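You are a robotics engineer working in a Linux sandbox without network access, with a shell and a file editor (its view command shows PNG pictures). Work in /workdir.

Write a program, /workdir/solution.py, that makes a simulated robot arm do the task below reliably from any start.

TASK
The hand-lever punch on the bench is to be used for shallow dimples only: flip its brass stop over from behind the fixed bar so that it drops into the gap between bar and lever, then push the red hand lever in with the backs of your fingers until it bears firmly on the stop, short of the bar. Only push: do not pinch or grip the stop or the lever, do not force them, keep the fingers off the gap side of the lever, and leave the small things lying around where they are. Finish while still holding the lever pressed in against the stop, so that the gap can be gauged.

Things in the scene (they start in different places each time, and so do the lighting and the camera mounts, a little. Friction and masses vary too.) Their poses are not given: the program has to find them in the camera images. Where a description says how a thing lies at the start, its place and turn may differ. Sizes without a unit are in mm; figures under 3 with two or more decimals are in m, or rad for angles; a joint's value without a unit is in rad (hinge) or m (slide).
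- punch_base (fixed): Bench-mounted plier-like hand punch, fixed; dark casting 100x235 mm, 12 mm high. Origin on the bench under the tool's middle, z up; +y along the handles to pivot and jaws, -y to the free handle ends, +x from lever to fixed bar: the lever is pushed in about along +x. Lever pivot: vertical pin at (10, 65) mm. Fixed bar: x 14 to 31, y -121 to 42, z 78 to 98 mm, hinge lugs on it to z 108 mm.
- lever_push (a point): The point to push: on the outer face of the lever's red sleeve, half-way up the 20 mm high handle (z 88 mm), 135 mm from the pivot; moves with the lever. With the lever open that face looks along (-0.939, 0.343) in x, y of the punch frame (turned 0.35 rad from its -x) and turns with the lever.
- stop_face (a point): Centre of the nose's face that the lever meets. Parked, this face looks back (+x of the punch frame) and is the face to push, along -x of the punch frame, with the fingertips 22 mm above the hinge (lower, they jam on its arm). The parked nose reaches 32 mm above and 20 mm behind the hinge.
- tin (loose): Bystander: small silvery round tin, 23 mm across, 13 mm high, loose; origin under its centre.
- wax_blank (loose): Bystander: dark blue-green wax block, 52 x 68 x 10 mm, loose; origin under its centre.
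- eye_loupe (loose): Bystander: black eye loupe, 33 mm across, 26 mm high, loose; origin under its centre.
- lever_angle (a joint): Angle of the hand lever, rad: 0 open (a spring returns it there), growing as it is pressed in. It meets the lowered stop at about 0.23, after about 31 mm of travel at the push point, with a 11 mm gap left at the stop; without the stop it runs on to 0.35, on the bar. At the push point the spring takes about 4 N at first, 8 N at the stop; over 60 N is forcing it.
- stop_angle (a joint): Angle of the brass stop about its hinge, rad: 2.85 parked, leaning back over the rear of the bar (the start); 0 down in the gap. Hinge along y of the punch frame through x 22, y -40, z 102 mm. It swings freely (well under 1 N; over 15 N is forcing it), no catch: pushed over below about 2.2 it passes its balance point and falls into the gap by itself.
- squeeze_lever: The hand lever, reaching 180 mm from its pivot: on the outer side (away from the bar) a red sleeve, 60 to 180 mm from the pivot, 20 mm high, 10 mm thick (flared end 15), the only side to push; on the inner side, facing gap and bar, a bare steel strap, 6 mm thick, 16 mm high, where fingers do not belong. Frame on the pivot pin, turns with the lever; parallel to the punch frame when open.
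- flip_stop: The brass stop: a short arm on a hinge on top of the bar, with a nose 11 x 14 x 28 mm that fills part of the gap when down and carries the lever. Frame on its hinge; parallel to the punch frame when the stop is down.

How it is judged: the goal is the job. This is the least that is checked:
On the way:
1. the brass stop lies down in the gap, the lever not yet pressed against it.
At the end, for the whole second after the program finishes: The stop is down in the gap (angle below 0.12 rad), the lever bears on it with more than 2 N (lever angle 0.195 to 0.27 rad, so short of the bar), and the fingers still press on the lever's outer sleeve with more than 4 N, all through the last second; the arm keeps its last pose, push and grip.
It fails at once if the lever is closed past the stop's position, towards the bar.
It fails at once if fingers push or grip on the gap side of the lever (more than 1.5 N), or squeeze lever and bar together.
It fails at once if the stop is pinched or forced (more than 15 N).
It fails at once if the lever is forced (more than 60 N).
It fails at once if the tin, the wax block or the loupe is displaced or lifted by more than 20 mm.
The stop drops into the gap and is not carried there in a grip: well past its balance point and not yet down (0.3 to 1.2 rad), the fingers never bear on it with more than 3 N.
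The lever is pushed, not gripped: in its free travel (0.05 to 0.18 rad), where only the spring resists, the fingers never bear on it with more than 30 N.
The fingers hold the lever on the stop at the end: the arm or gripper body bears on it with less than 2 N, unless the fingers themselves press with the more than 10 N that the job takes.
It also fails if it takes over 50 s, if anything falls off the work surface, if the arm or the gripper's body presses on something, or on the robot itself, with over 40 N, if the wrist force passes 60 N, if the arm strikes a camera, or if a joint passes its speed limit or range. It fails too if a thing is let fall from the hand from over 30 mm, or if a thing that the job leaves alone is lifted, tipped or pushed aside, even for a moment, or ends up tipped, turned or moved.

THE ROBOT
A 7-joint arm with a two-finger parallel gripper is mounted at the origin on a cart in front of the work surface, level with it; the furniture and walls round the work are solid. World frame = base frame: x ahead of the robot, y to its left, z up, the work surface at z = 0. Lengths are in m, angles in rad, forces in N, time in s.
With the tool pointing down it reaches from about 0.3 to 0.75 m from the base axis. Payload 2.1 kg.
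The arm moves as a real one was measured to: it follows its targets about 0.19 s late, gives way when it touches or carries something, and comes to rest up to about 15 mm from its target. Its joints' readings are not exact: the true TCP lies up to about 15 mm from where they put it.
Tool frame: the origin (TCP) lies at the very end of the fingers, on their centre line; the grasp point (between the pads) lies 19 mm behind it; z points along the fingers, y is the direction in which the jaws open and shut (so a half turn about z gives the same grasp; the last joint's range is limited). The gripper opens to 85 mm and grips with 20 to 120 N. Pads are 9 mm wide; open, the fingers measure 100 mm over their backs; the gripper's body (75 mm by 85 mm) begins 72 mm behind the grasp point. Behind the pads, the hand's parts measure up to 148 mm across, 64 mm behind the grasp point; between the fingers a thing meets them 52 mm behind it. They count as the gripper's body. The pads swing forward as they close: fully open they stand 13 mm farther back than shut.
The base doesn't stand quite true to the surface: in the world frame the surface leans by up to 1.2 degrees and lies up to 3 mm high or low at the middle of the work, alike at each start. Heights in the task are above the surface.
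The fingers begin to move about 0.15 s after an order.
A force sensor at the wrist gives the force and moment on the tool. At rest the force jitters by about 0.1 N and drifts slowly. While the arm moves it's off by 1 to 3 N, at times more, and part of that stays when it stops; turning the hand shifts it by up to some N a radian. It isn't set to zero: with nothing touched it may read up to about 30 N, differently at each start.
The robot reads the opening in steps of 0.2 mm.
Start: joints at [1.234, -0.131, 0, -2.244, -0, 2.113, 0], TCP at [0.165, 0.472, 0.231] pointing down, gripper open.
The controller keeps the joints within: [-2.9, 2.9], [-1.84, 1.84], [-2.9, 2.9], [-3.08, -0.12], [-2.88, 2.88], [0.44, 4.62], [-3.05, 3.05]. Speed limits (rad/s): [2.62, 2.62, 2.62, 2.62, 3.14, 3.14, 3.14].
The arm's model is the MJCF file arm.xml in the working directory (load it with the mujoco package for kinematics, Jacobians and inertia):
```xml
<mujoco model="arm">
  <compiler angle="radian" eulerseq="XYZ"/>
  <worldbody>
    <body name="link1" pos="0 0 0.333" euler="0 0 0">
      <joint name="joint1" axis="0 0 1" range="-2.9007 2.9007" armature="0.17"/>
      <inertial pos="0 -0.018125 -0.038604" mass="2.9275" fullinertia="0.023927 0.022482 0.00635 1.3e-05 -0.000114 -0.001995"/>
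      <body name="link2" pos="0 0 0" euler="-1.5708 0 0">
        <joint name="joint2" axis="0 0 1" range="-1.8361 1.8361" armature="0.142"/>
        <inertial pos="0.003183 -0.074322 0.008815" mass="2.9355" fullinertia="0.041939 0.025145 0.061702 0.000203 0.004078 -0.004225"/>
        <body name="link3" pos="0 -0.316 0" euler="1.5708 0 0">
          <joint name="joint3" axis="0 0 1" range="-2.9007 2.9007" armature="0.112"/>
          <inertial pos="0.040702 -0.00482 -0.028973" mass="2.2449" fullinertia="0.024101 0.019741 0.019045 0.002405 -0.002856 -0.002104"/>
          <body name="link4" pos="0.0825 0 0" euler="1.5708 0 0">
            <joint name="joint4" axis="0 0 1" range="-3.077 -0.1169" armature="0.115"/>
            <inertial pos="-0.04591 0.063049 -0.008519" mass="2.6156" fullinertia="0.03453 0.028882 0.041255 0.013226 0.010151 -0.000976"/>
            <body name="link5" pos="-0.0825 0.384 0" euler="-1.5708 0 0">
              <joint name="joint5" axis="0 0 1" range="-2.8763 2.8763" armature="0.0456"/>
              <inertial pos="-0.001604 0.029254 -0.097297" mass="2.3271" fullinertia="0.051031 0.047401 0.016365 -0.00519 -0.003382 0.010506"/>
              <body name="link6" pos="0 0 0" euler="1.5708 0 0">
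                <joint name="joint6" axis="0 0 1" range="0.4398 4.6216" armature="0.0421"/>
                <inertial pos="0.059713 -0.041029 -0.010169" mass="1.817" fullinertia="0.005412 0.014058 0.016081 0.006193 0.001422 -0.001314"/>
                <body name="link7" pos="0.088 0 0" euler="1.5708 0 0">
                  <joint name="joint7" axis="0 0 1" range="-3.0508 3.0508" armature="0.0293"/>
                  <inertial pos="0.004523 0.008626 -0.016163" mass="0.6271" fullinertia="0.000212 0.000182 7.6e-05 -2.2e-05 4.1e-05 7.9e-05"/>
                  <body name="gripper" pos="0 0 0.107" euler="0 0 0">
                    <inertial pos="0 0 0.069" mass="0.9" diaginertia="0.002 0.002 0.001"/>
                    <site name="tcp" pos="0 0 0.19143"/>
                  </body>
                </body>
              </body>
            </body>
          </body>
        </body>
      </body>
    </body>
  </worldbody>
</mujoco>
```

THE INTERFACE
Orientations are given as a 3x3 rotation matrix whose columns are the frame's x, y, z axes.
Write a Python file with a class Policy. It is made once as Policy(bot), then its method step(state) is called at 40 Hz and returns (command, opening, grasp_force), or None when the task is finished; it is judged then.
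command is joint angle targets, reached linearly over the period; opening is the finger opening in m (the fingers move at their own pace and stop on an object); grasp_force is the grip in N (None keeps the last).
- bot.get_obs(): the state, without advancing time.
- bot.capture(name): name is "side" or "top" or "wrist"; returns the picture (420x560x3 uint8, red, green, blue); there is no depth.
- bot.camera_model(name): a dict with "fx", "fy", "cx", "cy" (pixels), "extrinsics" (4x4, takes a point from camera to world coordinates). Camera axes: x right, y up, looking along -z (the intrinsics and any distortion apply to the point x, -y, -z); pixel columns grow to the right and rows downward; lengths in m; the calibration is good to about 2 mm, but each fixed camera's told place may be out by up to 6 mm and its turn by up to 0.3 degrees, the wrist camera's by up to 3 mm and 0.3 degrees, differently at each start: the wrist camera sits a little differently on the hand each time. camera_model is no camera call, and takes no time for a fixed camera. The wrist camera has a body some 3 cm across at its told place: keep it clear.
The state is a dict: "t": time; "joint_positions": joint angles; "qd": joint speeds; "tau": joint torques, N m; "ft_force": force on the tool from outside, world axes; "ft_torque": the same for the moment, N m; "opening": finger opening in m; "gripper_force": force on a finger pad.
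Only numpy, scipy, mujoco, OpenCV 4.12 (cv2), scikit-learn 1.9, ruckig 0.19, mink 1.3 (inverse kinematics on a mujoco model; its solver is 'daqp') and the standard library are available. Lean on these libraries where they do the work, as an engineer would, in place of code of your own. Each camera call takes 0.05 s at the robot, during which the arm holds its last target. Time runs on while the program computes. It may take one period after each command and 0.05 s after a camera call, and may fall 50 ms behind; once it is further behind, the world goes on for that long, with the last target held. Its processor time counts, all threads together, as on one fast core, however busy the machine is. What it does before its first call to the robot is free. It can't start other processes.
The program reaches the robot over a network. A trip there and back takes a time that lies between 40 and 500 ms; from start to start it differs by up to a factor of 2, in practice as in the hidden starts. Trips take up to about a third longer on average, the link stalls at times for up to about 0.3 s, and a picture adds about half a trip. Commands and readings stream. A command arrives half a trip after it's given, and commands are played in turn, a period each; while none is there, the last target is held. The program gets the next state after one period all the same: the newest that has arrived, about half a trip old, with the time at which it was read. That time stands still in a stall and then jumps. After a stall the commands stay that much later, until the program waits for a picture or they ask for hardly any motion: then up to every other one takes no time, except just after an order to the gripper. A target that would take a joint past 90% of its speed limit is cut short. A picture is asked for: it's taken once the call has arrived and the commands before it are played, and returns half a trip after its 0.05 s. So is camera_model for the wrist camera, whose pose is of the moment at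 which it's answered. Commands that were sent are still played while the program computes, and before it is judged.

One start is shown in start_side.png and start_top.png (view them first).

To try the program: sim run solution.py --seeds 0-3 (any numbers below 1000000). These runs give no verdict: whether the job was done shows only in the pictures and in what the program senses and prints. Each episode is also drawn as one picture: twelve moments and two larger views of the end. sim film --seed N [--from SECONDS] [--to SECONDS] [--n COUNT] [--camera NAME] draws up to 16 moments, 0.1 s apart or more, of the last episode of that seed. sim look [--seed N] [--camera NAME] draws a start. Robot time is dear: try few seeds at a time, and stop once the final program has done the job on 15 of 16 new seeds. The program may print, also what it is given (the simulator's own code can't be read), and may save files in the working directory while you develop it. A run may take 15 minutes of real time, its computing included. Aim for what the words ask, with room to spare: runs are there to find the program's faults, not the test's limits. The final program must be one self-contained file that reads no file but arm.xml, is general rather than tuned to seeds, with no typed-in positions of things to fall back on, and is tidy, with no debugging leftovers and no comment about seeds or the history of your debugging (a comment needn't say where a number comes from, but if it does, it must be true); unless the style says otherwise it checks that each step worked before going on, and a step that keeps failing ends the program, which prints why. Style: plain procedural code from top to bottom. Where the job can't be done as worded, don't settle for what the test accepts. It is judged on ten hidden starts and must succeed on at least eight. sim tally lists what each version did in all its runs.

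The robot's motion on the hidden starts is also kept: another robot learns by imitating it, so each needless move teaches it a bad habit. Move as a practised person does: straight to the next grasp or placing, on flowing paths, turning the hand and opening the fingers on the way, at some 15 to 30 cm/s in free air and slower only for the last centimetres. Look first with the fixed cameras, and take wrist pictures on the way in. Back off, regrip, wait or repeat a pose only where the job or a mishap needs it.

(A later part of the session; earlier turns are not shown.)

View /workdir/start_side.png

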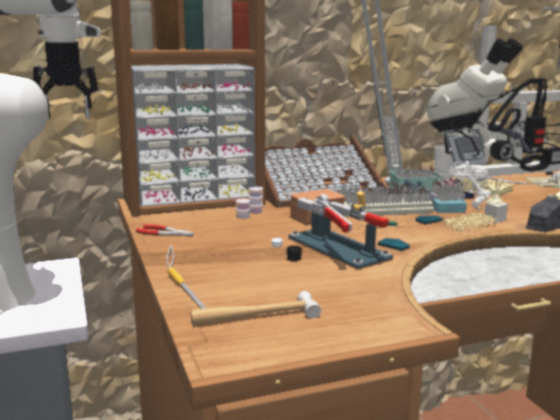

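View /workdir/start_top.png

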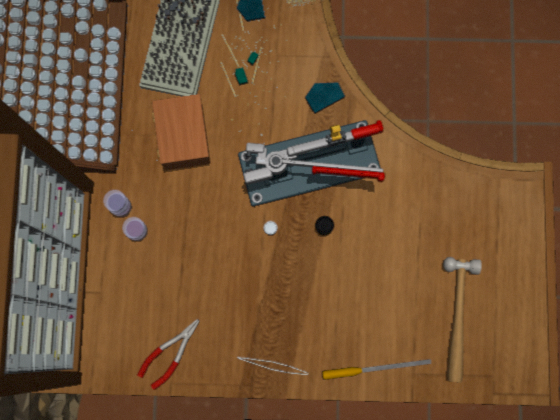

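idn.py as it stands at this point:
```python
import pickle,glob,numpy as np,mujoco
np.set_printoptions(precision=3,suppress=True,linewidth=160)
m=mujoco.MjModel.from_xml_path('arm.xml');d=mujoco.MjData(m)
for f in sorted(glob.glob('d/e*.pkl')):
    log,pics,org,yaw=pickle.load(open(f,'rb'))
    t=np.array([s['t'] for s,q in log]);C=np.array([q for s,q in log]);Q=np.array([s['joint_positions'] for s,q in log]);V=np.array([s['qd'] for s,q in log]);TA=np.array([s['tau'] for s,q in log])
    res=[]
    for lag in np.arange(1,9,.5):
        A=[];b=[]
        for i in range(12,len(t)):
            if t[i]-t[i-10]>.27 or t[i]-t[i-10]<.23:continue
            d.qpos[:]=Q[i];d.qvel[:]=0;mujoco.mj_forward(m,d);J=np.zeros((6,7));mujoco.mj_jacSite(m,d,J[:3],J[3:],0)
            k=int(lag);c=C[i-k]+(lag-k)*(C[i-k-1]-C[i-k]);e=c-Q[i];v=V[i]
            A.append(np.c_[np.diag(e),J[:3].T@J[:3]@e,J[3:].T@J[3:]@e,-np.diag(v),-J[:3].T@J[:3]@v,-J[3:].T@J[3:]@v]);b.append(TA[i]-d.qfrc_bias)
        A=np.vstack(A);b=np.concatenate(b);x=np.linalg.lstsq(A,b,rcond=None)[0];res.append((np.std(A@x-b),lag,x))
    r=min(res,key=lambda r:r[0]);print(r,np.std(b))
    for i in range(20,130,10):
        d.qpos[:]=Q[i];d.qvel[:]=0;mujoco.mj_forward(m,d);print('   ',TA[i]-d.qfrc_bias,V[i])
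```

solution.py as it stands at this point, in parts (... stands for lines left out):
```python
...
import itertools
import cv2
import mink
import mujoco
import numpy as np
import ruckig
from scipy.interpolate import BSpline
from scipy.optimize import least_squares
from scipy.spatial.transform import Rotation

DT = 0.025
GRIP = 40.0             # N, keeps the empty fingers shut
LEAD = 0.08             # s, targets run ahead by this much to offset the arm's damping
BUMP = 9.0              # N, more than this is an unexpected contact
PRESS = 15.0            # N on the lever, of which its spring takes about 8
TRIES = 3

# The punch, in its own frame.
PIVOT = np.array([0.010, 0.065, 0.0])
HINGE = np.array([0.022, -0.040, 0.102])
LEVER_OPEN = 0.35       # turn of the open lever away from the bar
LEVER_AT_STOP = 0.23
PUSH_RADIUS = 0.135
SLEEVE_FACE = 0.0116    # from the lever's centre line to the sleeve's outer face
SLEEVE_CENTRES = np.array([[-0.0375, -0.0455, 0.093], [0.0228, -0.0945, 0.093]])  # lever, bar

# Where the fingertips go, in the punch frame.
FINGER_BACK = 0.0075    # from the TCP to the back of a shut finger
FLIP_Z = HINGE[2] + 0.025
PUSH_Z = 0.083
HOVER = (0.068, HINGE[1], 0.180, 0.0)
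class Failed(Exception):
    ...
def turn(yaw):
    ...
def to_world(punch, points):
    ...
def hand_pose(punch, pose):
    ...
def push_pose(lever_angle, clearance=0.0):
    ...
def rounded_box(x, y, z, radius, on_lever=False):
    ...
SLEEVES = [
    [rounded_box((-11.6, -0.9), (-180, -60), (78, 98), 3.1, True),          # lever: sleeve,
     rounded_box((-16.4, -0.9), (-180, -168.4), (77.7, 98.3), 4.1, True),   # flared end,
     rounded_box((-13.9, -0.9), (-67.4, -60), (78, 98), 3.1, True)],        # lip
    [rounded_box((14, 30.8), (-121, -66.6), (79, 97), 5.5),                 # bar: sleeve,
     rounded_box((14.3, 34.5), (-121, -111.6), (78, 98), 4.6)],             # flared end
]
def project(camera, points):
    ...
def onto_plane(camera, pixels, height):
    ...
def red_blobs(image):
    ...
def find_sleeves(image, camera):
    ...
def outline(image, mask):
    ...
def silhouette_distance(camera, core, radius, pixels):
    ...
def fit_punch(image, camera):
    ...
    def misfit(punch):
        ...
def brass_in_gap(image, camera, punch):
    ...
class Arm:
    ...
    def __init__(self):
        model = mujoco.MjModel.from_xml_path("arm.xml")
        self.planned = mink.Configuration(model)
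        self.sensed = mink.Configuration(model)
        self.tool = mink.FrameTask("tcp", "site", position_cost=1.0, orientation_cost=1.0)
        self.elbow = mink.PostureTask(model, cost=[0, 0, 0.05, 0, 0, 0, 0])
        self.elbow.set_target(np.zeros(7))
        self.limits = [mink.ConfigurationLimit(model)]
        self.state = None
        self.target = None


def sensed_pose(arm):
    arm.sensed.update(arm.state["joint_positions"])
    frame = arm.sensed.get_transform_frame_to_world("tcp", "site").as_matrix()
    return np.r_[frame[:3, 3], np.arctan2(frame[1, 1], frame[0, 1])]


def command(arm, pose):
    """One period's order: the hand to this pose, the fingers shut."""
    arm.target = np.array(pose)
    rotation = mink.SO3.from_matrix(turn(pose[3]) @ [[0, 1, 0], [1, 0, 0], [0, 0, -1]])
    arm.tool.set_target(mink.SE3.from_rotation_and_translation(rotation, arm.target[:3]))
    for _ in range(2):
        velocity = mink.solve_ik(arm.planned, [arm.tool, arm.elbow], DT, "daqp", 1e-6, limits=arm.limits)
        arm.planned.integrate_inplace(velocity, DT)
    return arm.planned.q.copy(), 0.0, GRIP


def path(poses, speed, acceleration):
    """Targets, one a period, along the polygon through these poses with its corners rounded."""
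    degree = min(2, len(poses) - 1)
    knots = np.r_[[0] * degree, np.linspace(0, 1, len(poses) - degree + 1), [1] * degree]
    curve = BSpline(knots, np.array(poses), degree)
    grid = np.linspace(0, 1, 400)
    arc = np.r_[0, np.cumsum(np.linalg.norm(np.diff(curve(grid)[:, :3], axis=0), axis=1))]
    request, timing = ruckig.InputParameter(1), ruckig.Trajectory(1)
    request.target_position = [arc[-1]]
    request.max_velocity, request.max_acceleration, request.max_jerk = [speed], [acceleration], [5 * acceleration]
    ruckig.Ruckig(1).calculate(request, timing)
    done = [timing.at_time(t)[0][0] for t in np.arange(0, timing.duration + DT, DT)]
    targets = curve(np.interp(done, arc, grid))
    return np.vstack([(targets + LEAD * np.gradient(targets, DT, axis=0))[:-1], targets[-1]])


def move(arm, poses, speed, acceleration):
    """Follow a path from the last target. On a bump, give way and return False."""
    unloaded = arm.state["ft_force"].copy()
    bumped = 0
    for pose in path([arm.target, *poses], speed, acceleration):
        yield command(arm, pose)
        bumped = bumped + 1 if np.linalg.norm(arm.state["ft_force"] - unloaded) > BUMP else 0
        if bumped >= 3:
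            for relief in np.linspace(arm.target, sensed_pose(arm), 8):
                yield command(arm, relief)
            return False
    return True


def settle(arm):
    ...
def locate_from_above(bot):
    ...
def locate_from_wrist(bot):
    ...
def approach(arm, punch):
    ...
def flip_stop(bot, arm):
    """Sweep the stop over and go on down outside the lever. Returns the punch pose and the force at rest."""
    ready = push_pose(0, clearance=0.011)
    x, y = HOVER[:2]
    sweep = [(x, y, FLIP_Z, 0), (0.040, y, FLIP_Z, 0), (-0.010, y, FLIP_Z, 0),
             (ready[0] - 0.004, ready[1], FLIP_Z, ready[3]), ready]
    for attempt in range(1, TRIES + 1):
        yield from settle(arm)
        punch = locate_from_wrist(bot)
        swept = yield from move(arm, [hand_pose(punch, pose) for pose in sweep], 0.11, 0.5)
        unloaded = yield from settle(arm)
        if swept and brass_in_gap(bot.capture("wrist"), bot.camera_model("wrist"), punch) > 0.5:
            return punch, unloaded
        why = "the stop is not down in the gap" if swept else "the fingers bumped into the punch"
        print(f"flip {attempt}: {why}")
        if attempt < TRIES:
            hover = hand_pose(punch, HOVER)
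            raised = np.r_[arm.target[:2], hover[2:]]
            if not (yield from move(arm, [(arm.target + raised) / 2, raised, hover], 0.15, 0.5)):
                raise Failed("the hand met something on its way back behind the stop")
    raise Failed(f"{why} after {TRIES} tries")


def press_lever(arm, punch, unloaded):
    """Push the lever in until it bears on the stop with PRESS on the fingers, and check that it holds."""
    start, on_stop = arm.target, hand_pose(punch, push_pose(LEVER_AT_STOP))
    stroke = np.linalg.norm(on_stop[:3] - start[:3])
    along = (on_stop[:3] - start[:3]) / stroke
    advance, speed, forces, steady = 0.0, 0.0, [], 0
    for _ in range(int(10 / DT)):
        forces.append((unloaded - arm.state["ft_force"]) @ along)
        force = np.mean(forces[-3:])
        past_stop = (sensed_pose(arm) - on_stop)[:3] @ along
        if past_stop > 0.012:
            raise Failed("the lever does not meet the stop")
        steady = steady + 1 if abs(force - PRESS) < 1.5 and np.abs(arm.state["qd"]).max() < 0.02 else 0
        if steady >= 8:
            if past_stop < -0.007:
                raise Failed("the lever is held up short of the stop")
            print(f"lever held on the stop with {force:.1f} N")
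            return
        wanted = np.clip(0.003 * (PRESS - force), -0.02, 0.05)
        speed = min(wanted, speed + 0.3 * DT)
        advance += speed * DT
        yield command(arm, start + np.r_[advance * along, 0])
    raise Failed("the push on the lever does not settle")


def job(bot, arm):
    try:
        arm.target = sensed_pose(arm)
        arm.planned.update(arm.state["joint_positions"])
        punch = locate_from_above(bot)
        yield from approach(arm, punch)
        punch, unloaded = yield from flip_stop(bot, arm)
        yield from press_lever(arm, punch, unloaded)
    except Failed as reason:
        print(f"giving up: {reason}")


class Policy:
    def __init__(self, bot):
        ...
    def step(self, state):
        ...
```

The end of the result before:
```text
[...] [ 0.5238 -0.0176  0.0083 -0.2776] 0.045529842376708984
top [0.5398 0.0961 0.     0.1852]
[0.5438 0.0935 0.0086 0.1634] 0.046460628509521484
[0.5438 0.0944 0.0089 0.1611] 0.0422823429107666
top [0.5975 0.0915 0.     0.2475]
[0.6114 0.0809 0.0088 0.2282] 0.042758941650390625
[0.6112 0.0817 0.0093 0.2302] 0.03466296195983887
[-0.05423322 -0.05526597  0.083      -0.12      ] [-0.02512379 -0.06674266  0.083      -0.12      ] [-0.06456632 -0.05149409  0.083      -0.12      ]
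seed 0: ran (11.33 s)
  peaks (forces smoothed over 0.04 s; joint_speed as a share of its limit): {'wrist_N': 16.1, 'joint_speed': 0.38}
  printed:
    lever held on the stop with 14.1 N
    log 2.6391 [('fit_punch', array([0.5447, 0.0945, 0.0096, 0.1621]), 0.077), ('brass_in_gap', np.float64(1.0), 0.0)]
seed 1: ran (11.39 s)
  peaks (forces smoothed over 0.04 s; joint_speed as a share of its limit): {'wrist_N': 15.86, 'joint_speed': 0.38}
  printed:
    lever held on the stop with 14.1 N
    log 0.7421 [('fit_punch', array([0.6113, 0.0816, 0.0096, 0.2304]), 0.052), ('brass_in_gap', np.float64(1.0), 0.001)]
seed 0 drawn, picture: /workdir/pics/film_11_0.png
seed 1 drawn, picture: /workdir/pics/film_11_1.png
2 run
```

```bash
cd /workdir; cat > an.py <<'E'
import pickle,sys,numpy as np,cv2,solution as S,mujoco
np.set_printoptions(precision=1,suppress=True,linewidth=170)
m=mujoco.MjModel.from_xml_path('arm.xml');d=mujoco.MjData(m)
log,EV,end=pickle.load(open(f'd/r{sys.argv[1]}.pkl','rb'))
p=[e[2] for e in EV if e[0]=='fit_punch'][-1];R=S.turn(p[3]);L=lambda x:np.r_[(x[:3]-p[:3])@R,x[3]-p[3]]*1e3
i0=[i for i,l in enumerate(log) if l[3]>1][0];F0=log[i0][0]['ft_force']
for i in range(i0-30,len(log),3):
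    s,x,t,n=log[i];d.qpos[:]=s['joint_positions'];mujoco.mj_kinematics(m,d)
    print(i,n,'%.2f'%s['t'],L(t),L(x),(s['ft_force']-F0)@R,(d.site_xmat[0].reshape(3,3)[:,2]@R)[:2]*57.3,'%.3f'%abs(s['qd']).max())
T=[e[1][0].copy() for e in EV if e[0] in('fit_punch','brass_in_gap')]+[end[0]]
cv2.imwrite('t.png',np.hstack([cv2.resize(t[60:400,80:440],None,fx=1.7,fy=1.7,interpolation=cv2.INTER_CUBIC) for t in T])[...,::-1])
E
python an.py 2.6391; sim film --seed 0 --from 4.2 --to 7.2 --n 16 --camera wrist
```

View /workdir/t.png

View /workdir/pics/film_11_0.png

```text
103 1 2.70 [ 46.  -25.4 178.8  22.3] [-43.4  15.6 209.2 -32.2] [ 0.1  1.  -0.9] [0.6 0.1] 0.771
106 1 2.77 [ 54.8 -30.5 174.9  23.3] [-25.5   5.2 204.4 -19.3] [ 1.4  0.5 -1.7] [0.5 0. ] 0.772
109 1 2.85 [ 60.9 -34.1 172.1  23.4] [ -8.1  -4.9 199.   -9.4] [ 0.6 -1.3  1.1] [ 0.4 -0. ] 0.757
112 1 2.92 [ 64.3 -36.  170.5  23.3] [  8.3 -14.4 192.9  -2.3] [ 1.9 -0.8  0. ] [ 0.3 -0.1] 0.711
115 1 3.00 [ 65.1 -36.5 170.1  23.2] [ 22.8 -22.5 186.4   2.1] [-0.5 -2.1  0.6] [ 0.2 -0.1] 0.634
118 1 3.08 [ 64.8 -36.3 170.2  23.1] [ 34.9 -29.  180.    4.8] [1.1 0.5 0.6] [ 0.  -0.1] 0.529
121 1 3.15 [ 64.3 -36.  170.4  23.1] [ 44.3 -33.6 174.3   6.2] [ 1.1 -0.5 -0.7] [-0.1 -0.2] 0.408
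124 1 3.23 [ 64.3 -36.  170.4  23.1] [ 51.1 -36.3 170.    7.1] [ 0.6 -1.3 -0.2] [-0.1 -0.2] 0.279
127 1 3.30 [ 64.3 -36.  170.4  23.1] [ 55.5 -37.4 167.3   7.8] [ 0.7 -0.6 -0.5] [-0.2 -0.2] 0.155
130 1 3.38 [ 64.3 -36.  170.4  23.1] [ 58.  -37.3 166.3   8.3] [-0.  -0.4 -0.6] [-0.1 -0.2] 0.073
133 3 3.45 [ 64.3 -36.  170.4  23.1] [ 59.2 -37.  166.5   8.9] [0. 0. 0.] [-0.1 -0.2] 0.024
136 3 3.76 [ 64.4 -36.1 169.7  22.7] [ 60.8 -36.6 168.2   9.7] [-0.1  0.  -0.1] [ 0.2 -0.2] 0.002
139 3 3.83 [ 64.6 -36.3 166.8  21.2] [ 60.8 -36.6 168.2   9.6] [-0.2 -0.1 -0. ] [ 0.2 -0.2] 0.002
142 3 3.91 [ 65.  -36.9 160.8  18. ] [ 60.8 -36.6 168.2   9.7] [ 0.1  0.1 -0.2] [ 0.2 -0.2] 0.002
145 3 3.98 [ 65.2 -37.7 152.6  13.6] [ 60.8 -36.6 168.2   9.7] [-0. -0. -0.] [ 0.2 -0.2] 0.002
148 3 4.06 [ 64.9 -38.5 143.8   9. ] [ 60.8 -36.6 167.9   9.7] [-0.  -0.1  0.6] [ 0.1 -0.2] 0.016
151 3 4.13 [ 63.7 -39.2 135.5   4.5] [ 60.3 -36.6 166.3   9.6] [-0.1 -1.2  0.6] [-0.  -0.2] 0.059
154 3 4.20 [ 60.6 -39.9 127.7   0.4] [ 59.8 -36.7 163.    9.5] [ 0.2 -0.4  1.1] [-0.3 -0.2] 0.110
157 3 4.28 [ 52.7 -40.3 123.3  -2. ] [ 60.3 -37.2 156.4   8.7] [0.3 0.  0.7] [-0.4 -0.2] 0.166
160 3 4.36 [ 42.7 -40.  127.   -0. ] [ 60.8 -38.1 148.3   7.4] [ 0.2 -0.  -0.2] [-0.5 -0.2] 0.229
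163 3 4.43 [ 34.4 -40.  127.    0. ] [ 60.1 -39.2 138.9   5.6] [0.  0.2 0.1] [-0.6 -0.2] 0.266
166 3 4.51 [ 26.2 -40.  127.    0. ] [ 57.1 -40.2 129.7   3.8] [ 1.2 -0.2 -1.3] [-0.8 -0.2] 0.267
169 3 4.58 [ 17.9 -40.  127.    0. ] [ 52.5 -40.8 123.7   2.4] [ 0.4  0.1 -1.1] [-1.  -0.1] 0.264
172 3 4.66 [  9.7 -40.  127.    0. ] [ 46.5 -41.1 119.3   1.3] [ 0.7 -0.7 -0.8] [-1.2 -0.1] 0.295
175 3 4.73 [  1.4 -40.2 127.   -2.5] [ 42.  -41.1 118.5   0.8] [4.1 0.  3.2] [-1.  -0.1] 0.285
178 3 4.81 [ -6.8 -40.9 127.   -9.1] [ 38.1 -41.  121.3   0.6] [ 1.8 -1.1  1.7] [-0.6 -0.1] 0.322
181 3 4.88 [-15.  -41.7 127.  -18.2] [ 30.8 -41.  123.8  -0.3] [ 1.4 -0.8  1.4] [-0.6 -0.1] 0.397
184 3 4.96 [-23.2 -42.8 127.  -29.7] [ 21.2 -41.  124.6  -1.4] [ 0.7 -0.   0.8] [-0.9 -0.1] 0.443
187 3 5.03 [-31.4 -44.2 127.  -43.5] [ 11.3 -41.2 124.2  -2.9] [ 0.5 -0.3 -0.4] [-1.1 -0.1] 0.450
190 3 5.11 [-39.5 -45.7 127.  -59.2] [  1.6 -41.8 123.2  -5.2] [-0.9  0.1 -0.8] [-1.2 -0. ] 0.435
193 3 5.18 [-47.5 -47.3 126.9 -76.7] [ -7.6 -42.9 122.4  -9.4] [-0.2 -1.3 -0.7] [-1.3 -0. ] 0.415
196 3 5.26 [-55.3 -48.9 124.  -93.4] [-16.3 -44.3 121.9 -18.1] [ 0.3 -0.8  0.2] [-1.4  0. ] 0.397
199 3 5.33 [ -61.3  -50.2  117.7 -106.8] [-23.8 -45.7 121.7 -28.8] [ 0.1  0.  -0.9] [-1.4  0. ] 0.384
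202 3 5.41 [ -64.4  -51.   109.4 -114.8] [-33.  -47.5 121.6 -45. ] [-0.3  0.9 -0.9] [-1.4  0.1] 0.379
205 3 5.48 [ -65.5  -51.4  100.9 -118.6] [-41.  -49.1 121.  -60.6] [-0.3 -0.7  0.7] [-1.4  0.1] 0.387
208 3 5.55 [ -65.6  -51.5   92.7 -120.3] [-47.6 -50.5 119.  -73.4] [-0.   0.2  1.9] [-1.3  0.1] 0.384
211 3 5.63 [ -65.1  -51.5   86.3 -120.5] [-54.6 -51.7 114.  -85.9] [-1.   0.4  0.7] [-1.1  0.1] 0.340
214 3 5.71 [ -64.7  -51.5   82.8 -120.2] [-59.4 -52.3 107.4 -93.4] [ 0.3 -1.3  0.7] [-1.   0.1] 0.323
217 3 5.78 [ -64.5  -51.5   82.1 -120. ] [-63.3 -52.4 100.6 -97.9] [-0.1 -1.2  0.6] [-0.9  0.1] 0.297
220 3 5.86 [ -64.5  -51.5   82.6 -120. ] [ -66.   -52.2   94.3 -100.3] [-0.2 -0.3 -0.2] [-0.8  0.1] 0.239
223 3 5.93 [ -64.6  -51.5   83.  -120. ] [ -67.4  -52.1   89.2 -101.4] [0.7 0.2 0.2] [-0.8  0. ] 0.155
226 3 6.01 [ -64.6  -51.5   83.  -120. ] [ -67.8  -52.1   85.7 -102. ] [ 0.1  0.4 -0. ] [-0.9  0. ] 0.075
229 3 6.08 [ -64.6  -51.5   83.  -120. ] [ -67.7  -52.1   84.  -102.2] [ 0.3  0.4 -0.4] [-0.9  0. ] 0.029
232 4 6.38 [ -64.   -51.7   83.  -120. ] [ -67.4  -52.1   83.7 -102.5] [ 0.2  0.1 -0.1] [-0.8  0. ] 0.002
235 4 6.47 [ -61.9  -52.5   83.  -120. ] [ -67.4  -52.1   83.7 -102.5] [0.1 0.1 0. ] [-0.8  0. ] 0.002
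238 4 6.54 [ -58.8  -53.7   83.  -120. ] [ -67.4  -52.1   83.7 -102.5] [0.2 0.2 0. ] [-0.8  0. ] 0.001
241 4 6.62 [ -55.7  -54.9   83.  -120. ] [ -67.4  -52.1   83.7 -102.5] [0.2 0.3 0. ] [-0.8  0. ] 0.004
244 4 6.69 [ -52.5  -56.2   83.  -120. ] [ -67.2  -52.2   83.8 -102.6] [0.5 0.2 0.1] [-0.8  0. ] 0.014
247 4 6.77 [ -49.4  -57.4   83.  -120. ] [ -66.8  -52.5   84.  -103.1] [-0.1  0.  -0.2] [-0.7  0. ] 0.015
250 4 6.84 [ -46.3  -58.6   83.  -120. ] [ -65.7  -53.2   84.5 -104.3] [ 0.  -0.   0.2] [-0.6  0. ] 0.053
253 4 6.92 [ -43.2  -59.8   83.  -120. ] [ -63.5  -54.2   85.2 -105.9] [-0.8  0.3  0.6] [-0.5  0. ] 0.089
256 4 6.99 [ -40.1  -60.9   83.  -120. ] [ -60.6  -55.3   85.7 -107.6] [ 0.2 -0.1  0.5] [-0.3 -0. ] 0.116
259 4 7.07 [ -37.1  -62.1   83.  -120. ] [ -57.3  -56.6   86.  -109.4] [-3.4  1.3  0.8] [-0.2 -0. ] 0.109
262 4 7.14 [ -34.7  -63.1   83.  -120. ] [ -55.3  -57.3   85.6 -110.4] [-4.2  0.7  4.8] [-0.2 -0. ] 0.077
265 4 7.22 [ -32.4  -63.9   83.  -120. ] [ -53.5  -58.2   85.8 -111.8] [-4.   1.8  2.2] [-0.1 -0. ] 0.078
268 4 7.29 [ -30.2  -64.8   83.  -120. ] [ -51.9  -58.8   85.7 -112.7] [-4.8  0.9  3.1] [-0.2 -0. ] 0.092
271 4 7.37 [ -28.1  -65.6   83.  -120. ] [ -50.1  -59.6   85.8 -113.8] [-4.3  1.3  2.8] [-0.2 -0. ] 0.098
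274 4 7.44 [ -26.   -66.4   83.  -120. ] [ -48.2  -60.3   85.8 -114.7] [-5.   1.6  3.1] [-0.3 -0. ] 0.102
277 4 7.52 [ -23.9  -67.2   83.  -120. ] [ -46.4  -61.    85.8 -115.7] [-4.8  1.2  3.3] [-0.3 -0. ] 0.099
280 4 7.59 [ -21.9  -68.    83.  -120. ] [ -44.7  -61.7   85.9 -116.5] [-5.   1.4  3.3] [-0.4 -0. ] 0.099
283 4 7.66 [ -19.9  -68.8   83.  -120. ] [ -43.2  -62.2   85.9 -117.2] [-5.4  1.5  3.5] [-0.4 -0. ] 0.095
286 4 7.74 [ -17.9  -69.5   83.  -120. ] [ -41.3  -62.8   85.9 -118. ] [-5.6  1.9  3.7] [-0.5 -0. ] 0.093
289 4 7.82 [ -16.1  -70.2   83.  -120. ] [ -39.7  -63.4   85.9 -118.7] [-5.4  2.2  3.6] [-0.6 -0. ] 0.092
292 4 7.89 [ -14.2  -71.    83.  -120. ] [ -38.1  -63.9   85.9 -119.3] [-5.5  2.1  4.2] [-0.6 -0. ] 0.091
295 4 7.96 [ -12.4  -71.7   83.  -120. ] [ -36.7  -64.3   86.  -119.8] [-6.1  2.1  3.8] [-0.7 -0. ] 0.088
298 4 8.04 [ -10.7  -72.3   83.  -120. ] [ -35.1  -64.8   86.  -120.4] [-6.4  2.3  3.9] [-0.7 -0. ] 0.085
301 4 8.12 [  -9.  -73.   83. -120.] [ -33.6  -65.2   86.  -120.8] [-6.5  2.6  4.3] [-0.8 -0. ] 0.084
304 4 8.18 [  -7.4  -73.6   83.  -120. ] [ -32.3  -65.6   86.  -121.1] [-6.6  2.7  4.3] [-0.8 -0. ] 0.083
307 4 8.27 [  -5.8  -74.2   83.  -120. ] [ -30.8  -66.    86.1 -121.6] [-6.7  2.7  4.3] [-0.9  0. ] 0.079
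310 4 8.34 [  -4.2  -74.8   83.  -120. ] [ -29.5  -66.3   86.1 -121.9] [-7.3  2.6  5.1] [-1.  0.] 0.079
313 4 8.42 [  -2.7  -75.4   83.  -120. ] [ -28.3  -66.6   86.1 -122.2] [-7.4  2.9  4.8] [-1.  0.] 0.074
316 4 8.49 [  -1.3  -75.9   83.  -120. ] [ -27.1  -66.9   86.1 -122.5] [-7.4  3.1  4.8] [-1.1  0. ] 0.071
319 4 8.57 [   0.1  -76.5   83.  -120. ] [ -26.   -67.1   86.1 -122.7] [-7.4  3.1  4.5] [-1.2  0. ] 0.068
322 4 8.64 [   1.3  -76.9   83.  -120. ] [ -25.9  -67.2   86.2 -122.8] [-9.1  3.1  4.8] [-1.4  0. ] 0.084
325 4 8.72 [   2.3  -77.3   83.  -120. ] [ -25.9  -67.2   86.2 -122.8] [-9.6  3.7  6.3] [-1.6  0.1] 0.064
328 4 8.79 [   3.3  -77.7   83.  -120. ] [ -25.9  -67.2   86.2 -122.9] [-9.7  3.9  5.8] [-1.7  0.1] 0.057
331 4 8.87 [   4.1  -78.    83.  -120. ] [ -25.9  -67.3   86.2 -123. ] [-10.6   4.2   5.7] [-1.9  0.1] 0.055
334 4 8.94 [   4.8  -78.3   83.  -120. ] [ -25.8  -67.3   86.2 -123. ] [-10.9   4.2   6.2] [-2.   0.1] 0.050
337 4 9.02 [   5.4  -78.5   83.  -120. ] [ -25.8  -67.3   86.3 -123.1] [-11.3   4.5   6.6] [-2.2  0.1] 0.045
340 4 9.09 [   5.9  -78.7   83.  -120. ] [ -25.8  -67.4   86.3 -123.1] [-11.9   4.5   6.7] [-2.3  0.2] 0.040
343 4 9.16 [   6.4  -78.9   83.  -120. ] [ -25.8  -67.4   86.3 -123.2] [-11.8   4.7   6.7] [-2.4  0.2] 0.035
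346 4 9.24 [   6.8  -79.1   83.  -120. ] [ -25.8  -67.4   86.3 -123.3] [-12.2   4.8   6.7] [-2.5  0.2] 0.030
349 4 9.32 [   7.2  -79.2   83.  -120. ] [ -25.8  -67.4   86.3 -123.3] [-12.3   4.8   6.8] [-2.6  0.2] 0.026
352 4 9.39 [   7.5  -79.4   83.  -120. ] [ -25.8  -67.4   86.3 -123.3] [-12.7   5.    7.1] [-2.6  0.2] 0.023
355 4 9.45 [   7.8  -79.5   83.  -120. ] [ -25.8  -67.4   86.3 -123.3] [-12.6   4.9   7.1] [-2.7  0.2] 0.023
358 4 9.53 [   8.   -79.6   83.  -120. ] [ -25.7  -67.5   86.3 -123.3] [-12.6   4.9   6.9] [-2.7  0.2] 0.019
361 4 9.62 [   8.3  -79.7   83.  -120. ] [ -25.8  -67.5   86.3 -123.4] [-12.8   4.9   7.3] [-2.8  0.2] 0.015
364 4 9.69 [   8.5  -79.8   83.  -120. ] [ -25.8  -67.5   86.3 -123.4] [-12.8   5.1   7.2] [-2.8  0.2] 0.012
picture: /workdir/pics/part_0_0.png
```

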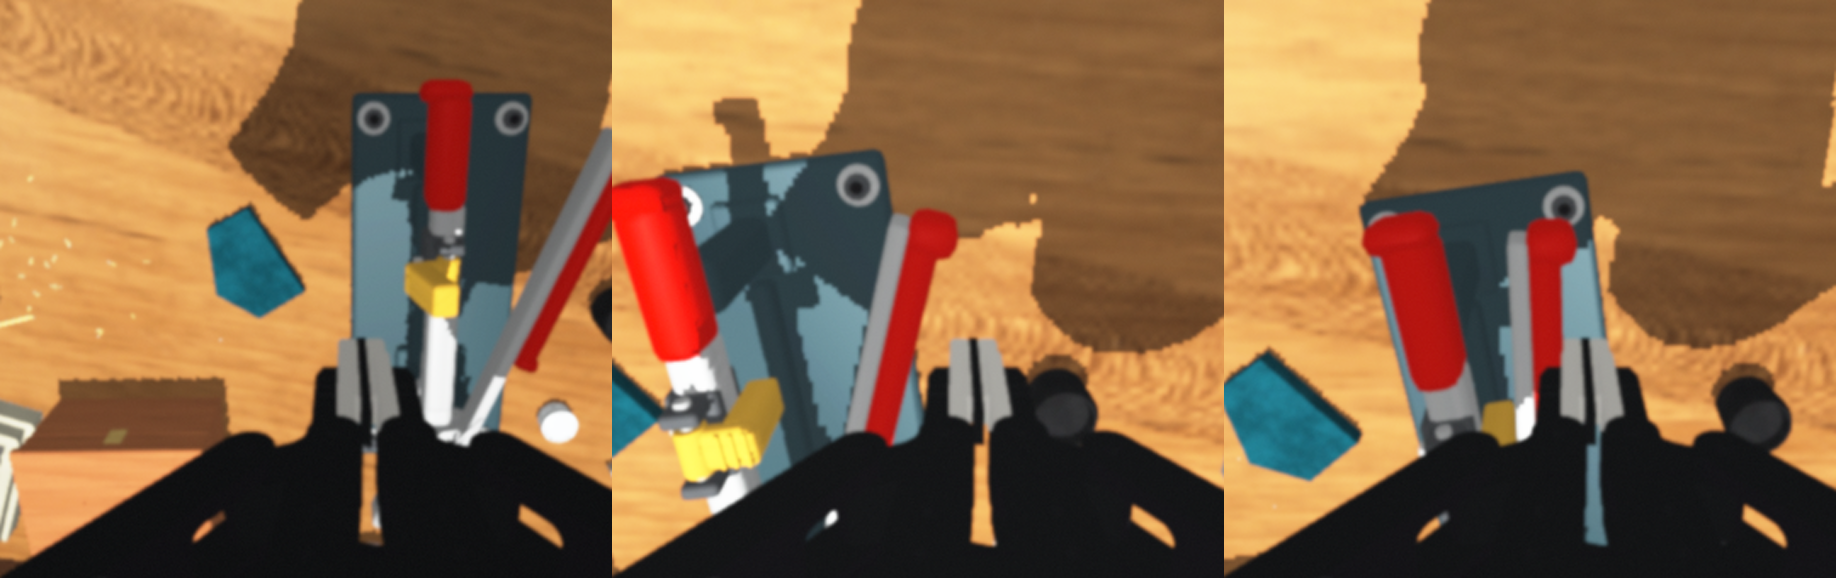

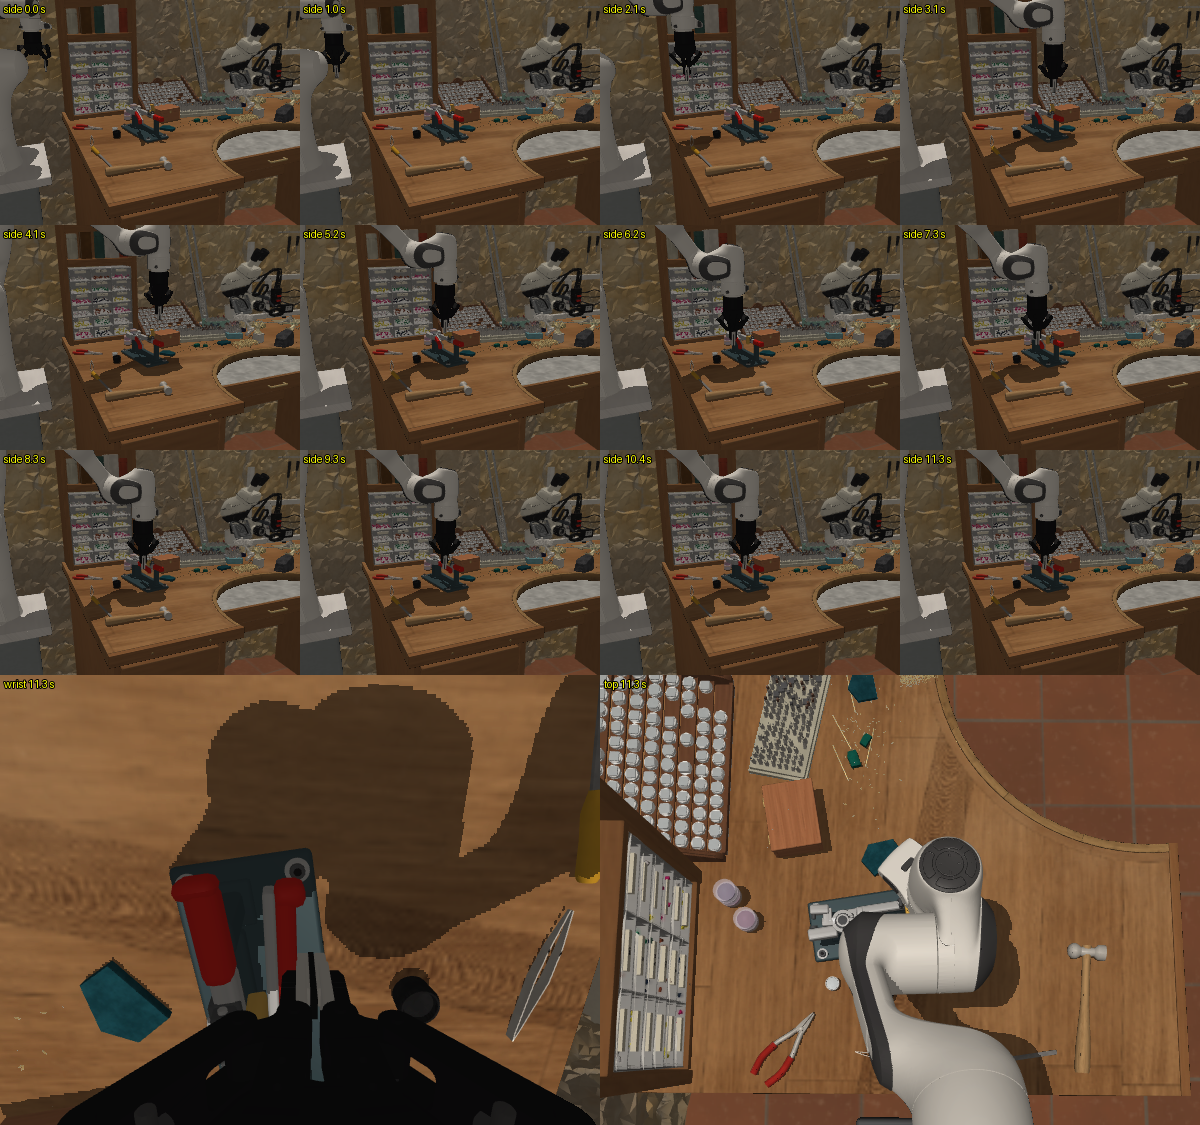

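```bash
cd /workdir; cat > idn.py <<'E'
import pickle,glob,numpy as np,mujoco,solution as S
from scipy.optimize import least_squares
np.set_printoptions(precision=3,suppress=True,linewidth=160)
m=mujoco.MjModel.from_xml_path('arm.xml');d=mujoco.MjData(m)
runs=[]
for f in sorted(glob.glob('d/e*.pkl')):
    log=pickle.load(open(f,'rb'))[0];runs.append(([s for s,q in log],np.array([q for s,q in log])))
for f in sorted(glob.glob('d/r*.pkl')):
    log=pickle.load(open(f,'rb'))[0];a=S.Arm();a.planned.update(log[0][0]['joint_positions']);runs.append(([l[0] for l in log],np.array([S.command(a,l[2])[0] for l in log])))
D=[]
for st,C in runs:
    t=np.array([s['t'] for s in st]);Q=np.array([s['joint_positions'] for s in st]);V=np.array([s['qd'] for s in st]);TA=np.array([s['tau'] for s in st])
    I=[i for i in range(14,len(t)) if .28<t[i]-t[i-12]<.32 and abs(V[i]).max()<.5];Js=[];B=[]
    for i in I:
        d.qpos[:]=Q[i];d.qvel[:]=0;mujoco.mj_forward(m,d);J=np.zeros((6,7));mujoco.mj_jacSite(m,d,J[:3],J[3:],0);Js.append(J);B.append(TA[i]-d.qfrc_bias)
    I=np.array(I);D.append((I,C,Q[I],V[I],np.array(Js),np.array(B),d.site_xmat[0].reshape(3,3)[:,2].copy()))
def F(p,show=False):
    r=[]
    for k,(I,C,Q,V,J,B,z) in enumerate(D):
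        J=J.copy();J[:,:3]+=np.cross(J[:,3:],np.array([0,0,p[18]])[None,:,None],axis=1)
        c=np.array([np.interp(I-p[19+k],np.arange(len(C)),C[:,j]) for j in range(7)]).T;e=c-Q
        w=np.repeat(p[7:9],3)*np.einsum('nij,nj->ni',J,e)-np.repeat(p[16:18],3)*np.einsum('nij,nj->ni',J,V)
        x=p[:7]*e-p[9:16]*V+np.einsum('nij,ni->nj',J,w)-B;r.append((x-x.mean(0)).ravel())
    return np.concatenate(r)
p0=np.r_[40,30,50,25,35,25,10,400,15,4,6,5,5,3,2,1,37,2,0,[6]*len(D)]
s=least_squares(lambda p:np.r_[F(p),(p-p0)[:18]/p0[:18]*.3],p0,loss='soft_l1',f_scale=.1,x_scale='jac');print(s.x,np.std(s.fun))
for kx in(400,750):
  for h in (0,.19):
    p0[7]=kx;p0[18]=h;s=least_squares(lambda l:F(np.r_[p0[:19],l]),p0[19:]);print(kx,h,s.x,np.std(s.fun))
E
python idn.py
```

```text
[ 34.156  28.37   56.951  25.157  35.238  24.447   8.909 408.291  15.901   3.815   7.352   2.726   5.843   2.539   2.194   1.061  37.112   2.02    0.196
   6.978   7.001   6.008   6.038   7.214] 0.109102399776446
400 0 [7.473 7.427 6.406 8.198 9.583] 0.5080722060696136
400 0.19 [7.473 7.427 6.406 8.198 9.583] 0.5080722060696136
750 0 [ 9.824  9.758  8.731 11.226 12.619] 1.0045850831303387
750 0.19 [ 9.824  9.758  8.731 11.226 12.619] 1.0045850831303387
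```

```bash
cd /workdir; python - <<'E'
s=open('solution.py').read()
def rep(a,b):
    global s
    assert a in s,a
    s=s.replace(a,b)
rep('''LEAD = 0.08             # s, targets run ahead by this much to offset the arm's damping
''','')
rep('''PRESS = 15.0            # N on the lever, of which its spring takes about 8
TRIES = 3
''','''PRESS = 15.0            # N on the lever at the end
TRIES = 3

# The arm acts as springs and dampers at its joints and at its flange (three shifts, three turns).
JOINT_STIFFNESS = np.diag([35, 29, 55, 25, 35, 25, 9.0])
JOINT_DAMPING = np.diag([3.8, 7.0, 4.0, 5.7, 2.6, 2.2, 1.0])
FLANGE_STIFFNESS = np.diag([405.0] * 3 + [15.5] * 3)
FLANGE_DAMPING = np.diag([37.0] * 3 + [2.0] * 3)
''')
rep('''PUSH_RADIUS = 0.135
''','''SPRING = (4.0, 8.0)     # N at the push point, open and at the stop
PUSH_RADIUS = 0.135
''')
rep('''        self.target = None
''','''        self.target = None
        self.joint_speeds = np.zeros(7)
''')
a=s.index('def command(');b=s.index('def path(')
s=s[:a]+'''def command(arm, pose, push=(0.0, 0.0, 0.0)):
    """One period's order: the hand to this pose, exerting this force, the fingers shut."""
    arm.target = np.array(pose)
    rotation = mink.SO3.from_matrix(turn(pose[3]) @ [[0, 1, 0], [1, 0, 0], [0, 0, -1]])
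    arm.tool.set_target(mink.SE3.from_rotation_and_translation(rotation, arm.target[:3]))
    before = arm.planned.q.copy()
    for _ in range(2):
        velocity = mink.solve_ik(arm.planned, [arm.tool, arm.elbow], DT, "daqp", 1e-6, limits=arm.limits)
        arm.planned.integrate_inplace(velocity, DT)
    speeds = (arm.planned.q - before) / DT
    accelerations = (speeds - arm.joint_speeds) / DT
    arm.joint_speeds = speeds

    # Offset the joint targets by as much as the arm will give way to damping, inertia and the push.
    model, data = arm.planned.model, arm.planned.data
    flange, tip = np.zeros((6, 7)), np.zeros((3, 7))
    mujoco.mj_jacBody(model, data, flange[:3], flange[3:], model.body("gripper").id)
    mujoco.mj_jacSite(model, data, tip, None, model.site("tcp").id)
    torque = ((JOINT_DAMPING + flange.T @ FLANGE_DAMPING @ flange) @ speeds
              + arm.planned.get_inertia_matrix() @ accelerations + tip.T @ push)
    give = np.linalg.solve(JOINT_STIFFNESS + flange.T @ FLANGE_STIFFNESS @ flange, torque)
    return arm.planned.q + give, 0.0, GRIP


'''+s[b:]
rep("degree = min(2, len(poses) - 1)","degree = min(3, len(poses) - 1)")
rep("np.linspace(0, 1, 400)","np.linspace(0, 1, 2000)")
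rep("[5 * acceleration]","[3 * acceleration]")
rep('''    targets = curve(np.interp(done, arc, grid))
    return np.vstack([(targets + LEAD * np.gradient(targets, DT, axis=0))[:-1], targets[-1]])
''','''    return curve(np.interp(done, arc, grid))
''')
rep('''            for relief in np.linspace(arm.target, sensed_pose(arm), 8):
                yield command(arm, relief)
            return False''','''            yield stop_here(arm)
            return False''')
rep('''def move(arm''','''def stop_here(arm):
    """The order that drops the plan and any push, and keeps the hand where it is."""
    pose = sensed_pose(arm)
    arm.planned.update(arm.state["joint_positions"])
    for _ in range(3):
        order = command(arm, pose)
    return order


def move(arm''')
rep('''    sweep = [(x, y, FLIP_Z, 0), (0.040, y, FLIP_Z, 0), (-0.010, y, FLIP_Z, 0),
             (ready[0] - 0.004, ready[1], FLIP_Z, ready[3]), ready]''','''    sweep = [(x + 0.003, y, FLIP_Z + 0.022, 0), (x - 0.003, y, FLIP_Z, 0), (0.040, y, FLIP_Z, 0),
             (0.015, y, FLIP_Z, 0), (-0.020, y, FLIP_Z, 0),
             (ready[0] + 0.004, ready[1], FLIP_Z, ready[3]), ready + [-0.002, 0, 0.022, 0], ready]''')
rep("0.11, 0.5)","0.12, 0.4)")
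a=s.index('def press_lever(');b=s.index('def job(')
s=s[:a]+'''def press_lever(arm, punch, unloaded):
    """Push the lever in to the stop, raise the push to PRESS, and check that it holds there."""
    touch, half_way, on_stop = (hand_pose(punch, push_pose(a)) for a in (0, LEVER_AT_STOP / 2, LEVER_AT_STOP))
    inward = turn(on_stop[3])[:, 0]
    stroke = (on_stop - touch)[:3] @ inward
    targets = path([arm.target, touch, half_way, on_stop], 0.05, 0.25)
    travel = (targets - touch)[:, :3] @ inward
    pushes = np.interp(travel, [-0.003, 0.003, stroke], [0, *SPRING])
    push, forces, steady = 0.0, [], 0
    for i in range(int(8 / DT)):
        forces.append((unloaded - arm.state["ft_force"]) @ inward)
        force = np.mean(forces[-3:])
        past_stop = (sensed_pose(arm) - on_stop)[:3] @ inward
        holding = abs(force - PRESS) < 1.5 and np.abs(arm.state["qd"]).max() < 0.02
        steady = steady + 1 if holding else 0
        if past_stop > 0.007:
            yield stop_here(arm)
            raise Failed("the lever does not meet the stop")
        if force > 2 * PRESS or (steady >= 8 and past_stop < -0.008):
            yield stop_here(arm)
            raise Failed("the lever is held up short of the stop")
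        if steady >= 8:
            print(f"lever held on the stop with {force:.1f} N")
            return
        if i < len(targets):
            pose, push = targets[i], pushes[i]
        else:
            pose, push = on_stop, min(push + 1.6 * DT * (PRESS - force), 2 * PRESS)
        yield command(arm, pose, push * inward)
    raise Failed("the push on the lever does not settle")


'''+s[b:]
open('solution.py','w').write(s)
E
cat > osim.py <<'E'
import numpy as np,mujoco,solution as S,time
np.set_printoptions(precision=1,suppress=True,linewidth=170)
m=mujoco.MjModel.from_xml_path('arm.xml');m.opt.gravity[:]=0;m.opt.timestep=.001;m.dof_frictionloss[:]=[.5,.9,.7,.7,.4,.5,.4];m.dof_solref[:]=[.003,1];m.dof_solimp[:,:2]=.99
for punch in(np.array([.5447,.0945,.009,.162]),np.array([.48,-.08,.009,-.45]),np.array([.62,.1,.009,.45])):
    d=mujoco.MjData(m);d.qpos[:]=[1.234,-.131,0,-2.244,0,2.113,0];mujoco.mj_forward(m,d)
    S.locate_from_above=lambda b:punch;S.locate_from_wrist=lambda b:punch;S.brass_in_gap=lambda*a:1
    class B: capture=camera_model=lambda *a:None
    P=S.Policy(B());Q=[d.qpos.copy()]*7;R=S.turn(punch[3]);F=np.zeros(3);L=[];cpu=0
    while 1:
        t=time.time();r=P.step(dict(t=d.time,joint_positions=d.qpos.copy(),qd=d.qvel.copy(),ft_force=F.copy()));cpu=max(cpu,time.time()-t)
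        if r is None:break
        Q.append(r[0])
        for k in range(25):
            J=np.zeros((6,7));mujoco.mj_jacBody(m,d,J[:3],J[3:],8);T=np.zeros((3,7));mujoco.mj_jacSite(m,d,T,None,0)
            x=(d.site_xpos[0]-punch[:3])@R;n=S.turn(-.12)[:,0];a=(x-S.push_pose(0)[:3])@n;b=(x-S.push_pose(.23)[:3])@n
            F=-R@n*((a>0)*min(4+a*130,a*2e4)+max(b,0)*2e4) if x[2]<.098 else np.zeros(3)
            d.qfrc_applied[:]=(S.JOINT_STIFFNESS+J.T@S.FLANGE_STIFFNESS@J)@(Q[-8]+(Q[-7]-Q[-8])*k/25-d.qpos)-(S.JOINT_DAMPING+J.T@S.FLANGE_DAMPING@J)@d.qvel+T.T@F
            mujoco.mj_step(m,d)
        L.append(np.r_[d.time,x*1e3,F@R,np.linalg.norm(d.site_xpos[0][:2]-[.28,.41])*1e3])
    L=np.array(L);print(punch,cpu,'cab',L[:,-1].min(),'cmd speed',np.abs(np.diff(Q,axis=0)).max(0)/.025)
    print(L[120::4] if punch[0]==.5447 else L[(L[:,0]>3.5)&(L[:,1]>10)&(L[:,1]<50)&(L[:,3]>100),3])
E
python osim.py
```

```text
lever held on the stop with 14.1 N
[0.5 0.1 0.  0.2] 0.002371549606323242 cab 104.42884298989803 cmd speed [0.8 0.8 0.  1.  0.  0.4 1.1]
[[  3.   64.7 -36.1 181.4   0.    0.    0.  477.4]
 [  3.1  66.4 -37.4 180.6   0.    0.    0.  479.4]
 [  3.2  66.5 -37.5 180.6   0.    0.    0.  479.6]
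 [  3.3  66.5 -37.5 180.6   0.    0.    0.  479.6]
 [  3.4  66.5 -37.5 180.6   0.    0.    0.  479.6]
 [  3.5  66.5 -37.6 180.6   0.    0.    0.  479.6]
 [  3.6  66.4 -37.6 180.    0.    0.    0.  479.5]
 [  3.7  65.8 -37.5 177.7   0.    0.    0.  479.2]
 [  3.8  64.7 -37.5 172.4   0.    0.    0.  478.5]
 [  3.9  65.2 -37.5 164.3   0.    0.    0.  478.8]
 [  4.   66.2 -37.6 153.6   0.    0.    0.  479.4]
 [  4.1  64.6 -37.6 141.5   0.    0.    0.  478.5]
 [  4.2  57.8 -37.6 131.    0.    0.    0.  474.6]
 [  4.3  47.  -37.7 126.5   0.    0.    0.  468.7]
 [  4.4  35.8 -37.8 126.    0.    0.    0.  462.7]
 [  4.5  24.4 -37.9 126.1   0.    0.    0.  456.8]
 [  4.6  12.6 -37.8 126.2   0.    0.    0.  450.8]
 [  4.7   0.6 -38.  126.3   0.    0.    0.  445.1]
 [  4.8 -11.4 -38.8 126.4   0.    0.    0.  440.4]
 [  4.9 -23.4 -41.1 126.4   0.    0.    0.  437.1]
 [  5.  -35.2 -44.5 126.1   0.    0.    0.  435.3]
 [  5.1 -46.8 -47.9 124.3   0.    0.    0.  433.9]
 [  5.2 -57.2 -50.5 118.6   0.    0.    0.  432.6]
 [  5.3 -63.3 -51.2 108.2   0.    0.    0.  431.1]
 [  5.4 -65.4 -51.   98.6   0.    0.    0.  430.2]
 [  5.5 -65.7 -51.   91.8   0.    0.    0.  430.1]
 [  5.6 -65.6 -51.   88.3   0.    0.    0.  430.2]
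 [  5.7 -65.5 -51.   87.3   0.    0.    0.  430.2]
 [  5.8 -65.5 -51.   87.3   0.    0.    0.  430.2]
 [  5.9 -65.6 -51.   87.2   0.    0.    0.  430.2]
 [  6.  -65.7 -51.   87.1   0.    0.    0.  430.1]
 [  6.1 -65.7 -51.   87.    0.    0.    0.  430.1]
 [  6.2 -65.6 -51.   86.7   0.    0.    0.  430.2]
 [  6.3 -65.1 -51.4  86.    0.    0.    0.  430.7]
 [  6.4 -63.  -52.4  85.6   0.    0.    0.  432.4]
 [  6.5 -58.  -54.1  85.9   0.    0.    0.  435.7]
 [  6.6 -50.4 -56.2  87.1  -4.5   0.5   0.  440.4]
 [  6.7 -46.  -58.   86.4  -5.1   0.6   0.  443.6]
 [  6.8 -41.8 -59.6  85.5  -5.6   0.7   0.  446.7]
 [  6.9 -36.8 -61.2  85.   -6.3   0.8   0.  450.2]
 [  7.  -31.9 -62.8  84.7  -6.9   0.8   0.  453.5]
 [  7.1 -28.4 -63.9  84.7  -7.4   0.9   0.  455.9]
 [  7.2 -26.6 -64.5  84.7  -7.7   0.9   0.  457.1]
 [  7.3 -26.1 -64.6  84.8  -7.7   0.9   0.  457.4]
 [  7.4 -26.1 -64.6  84.8  -7.7   0.9   0.  457.4]
 [  7.5 -25.7 -64.7  85.1  -7.8   0.9   0.  457.7]
 [  7.6 -24.8 -64.8  85.8  -8.8   1.1   0.  458.1]
 [  7.7 -24.8 -64.8  85.8 -10.4   1.3   0.  458.1]
 [  7.8 -24.7 -64.8  85.8 -11.4   1.4   0.  458.2]
 [  7.9 -24.7 -64.8  85.8 -12.2   1.5   0.  458.2]
 [  8.  -24.6 -64.8  85.9 -12.8   1.5   0.  458.2]
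 [  8.1 -24.6 -64.8  85.9 -13.3   1.6   0.  458.2]
 [  8.2 -24.6 -64.8  85.9 -13.7   1.6   0.  458.2]
 [  8.3 -24.6 -64.8  85.9 -13.9   1.7   0.  458.2]]
lever held on the stop with 14.1 N
[ 0.5 -0.1  0.  -0.5] 0.0015556812286376953 cab 112.86008792303234 cmd speed [0.9 0.8 0.  0.8 0.  0.5 0.9]
[127.3 126.8 126.5 126.4 126.3 126.3 126.3 126.3 126.3 126.3 126.3 126.3 126.3 126.3]
lever held on the stop with 14.1 N
[0.6 0.1 0.  0.5] 0.0015628337860107422 cab 97.71984101521787 cmd speed [0.7 0.9 0.  1.2 0.  0.4 1.2]
[126.  125.7 125.7 125.7 125.8 125.8 125.9 126.  126.1 126.2 126.2 126.3 126.3 126.4]
```

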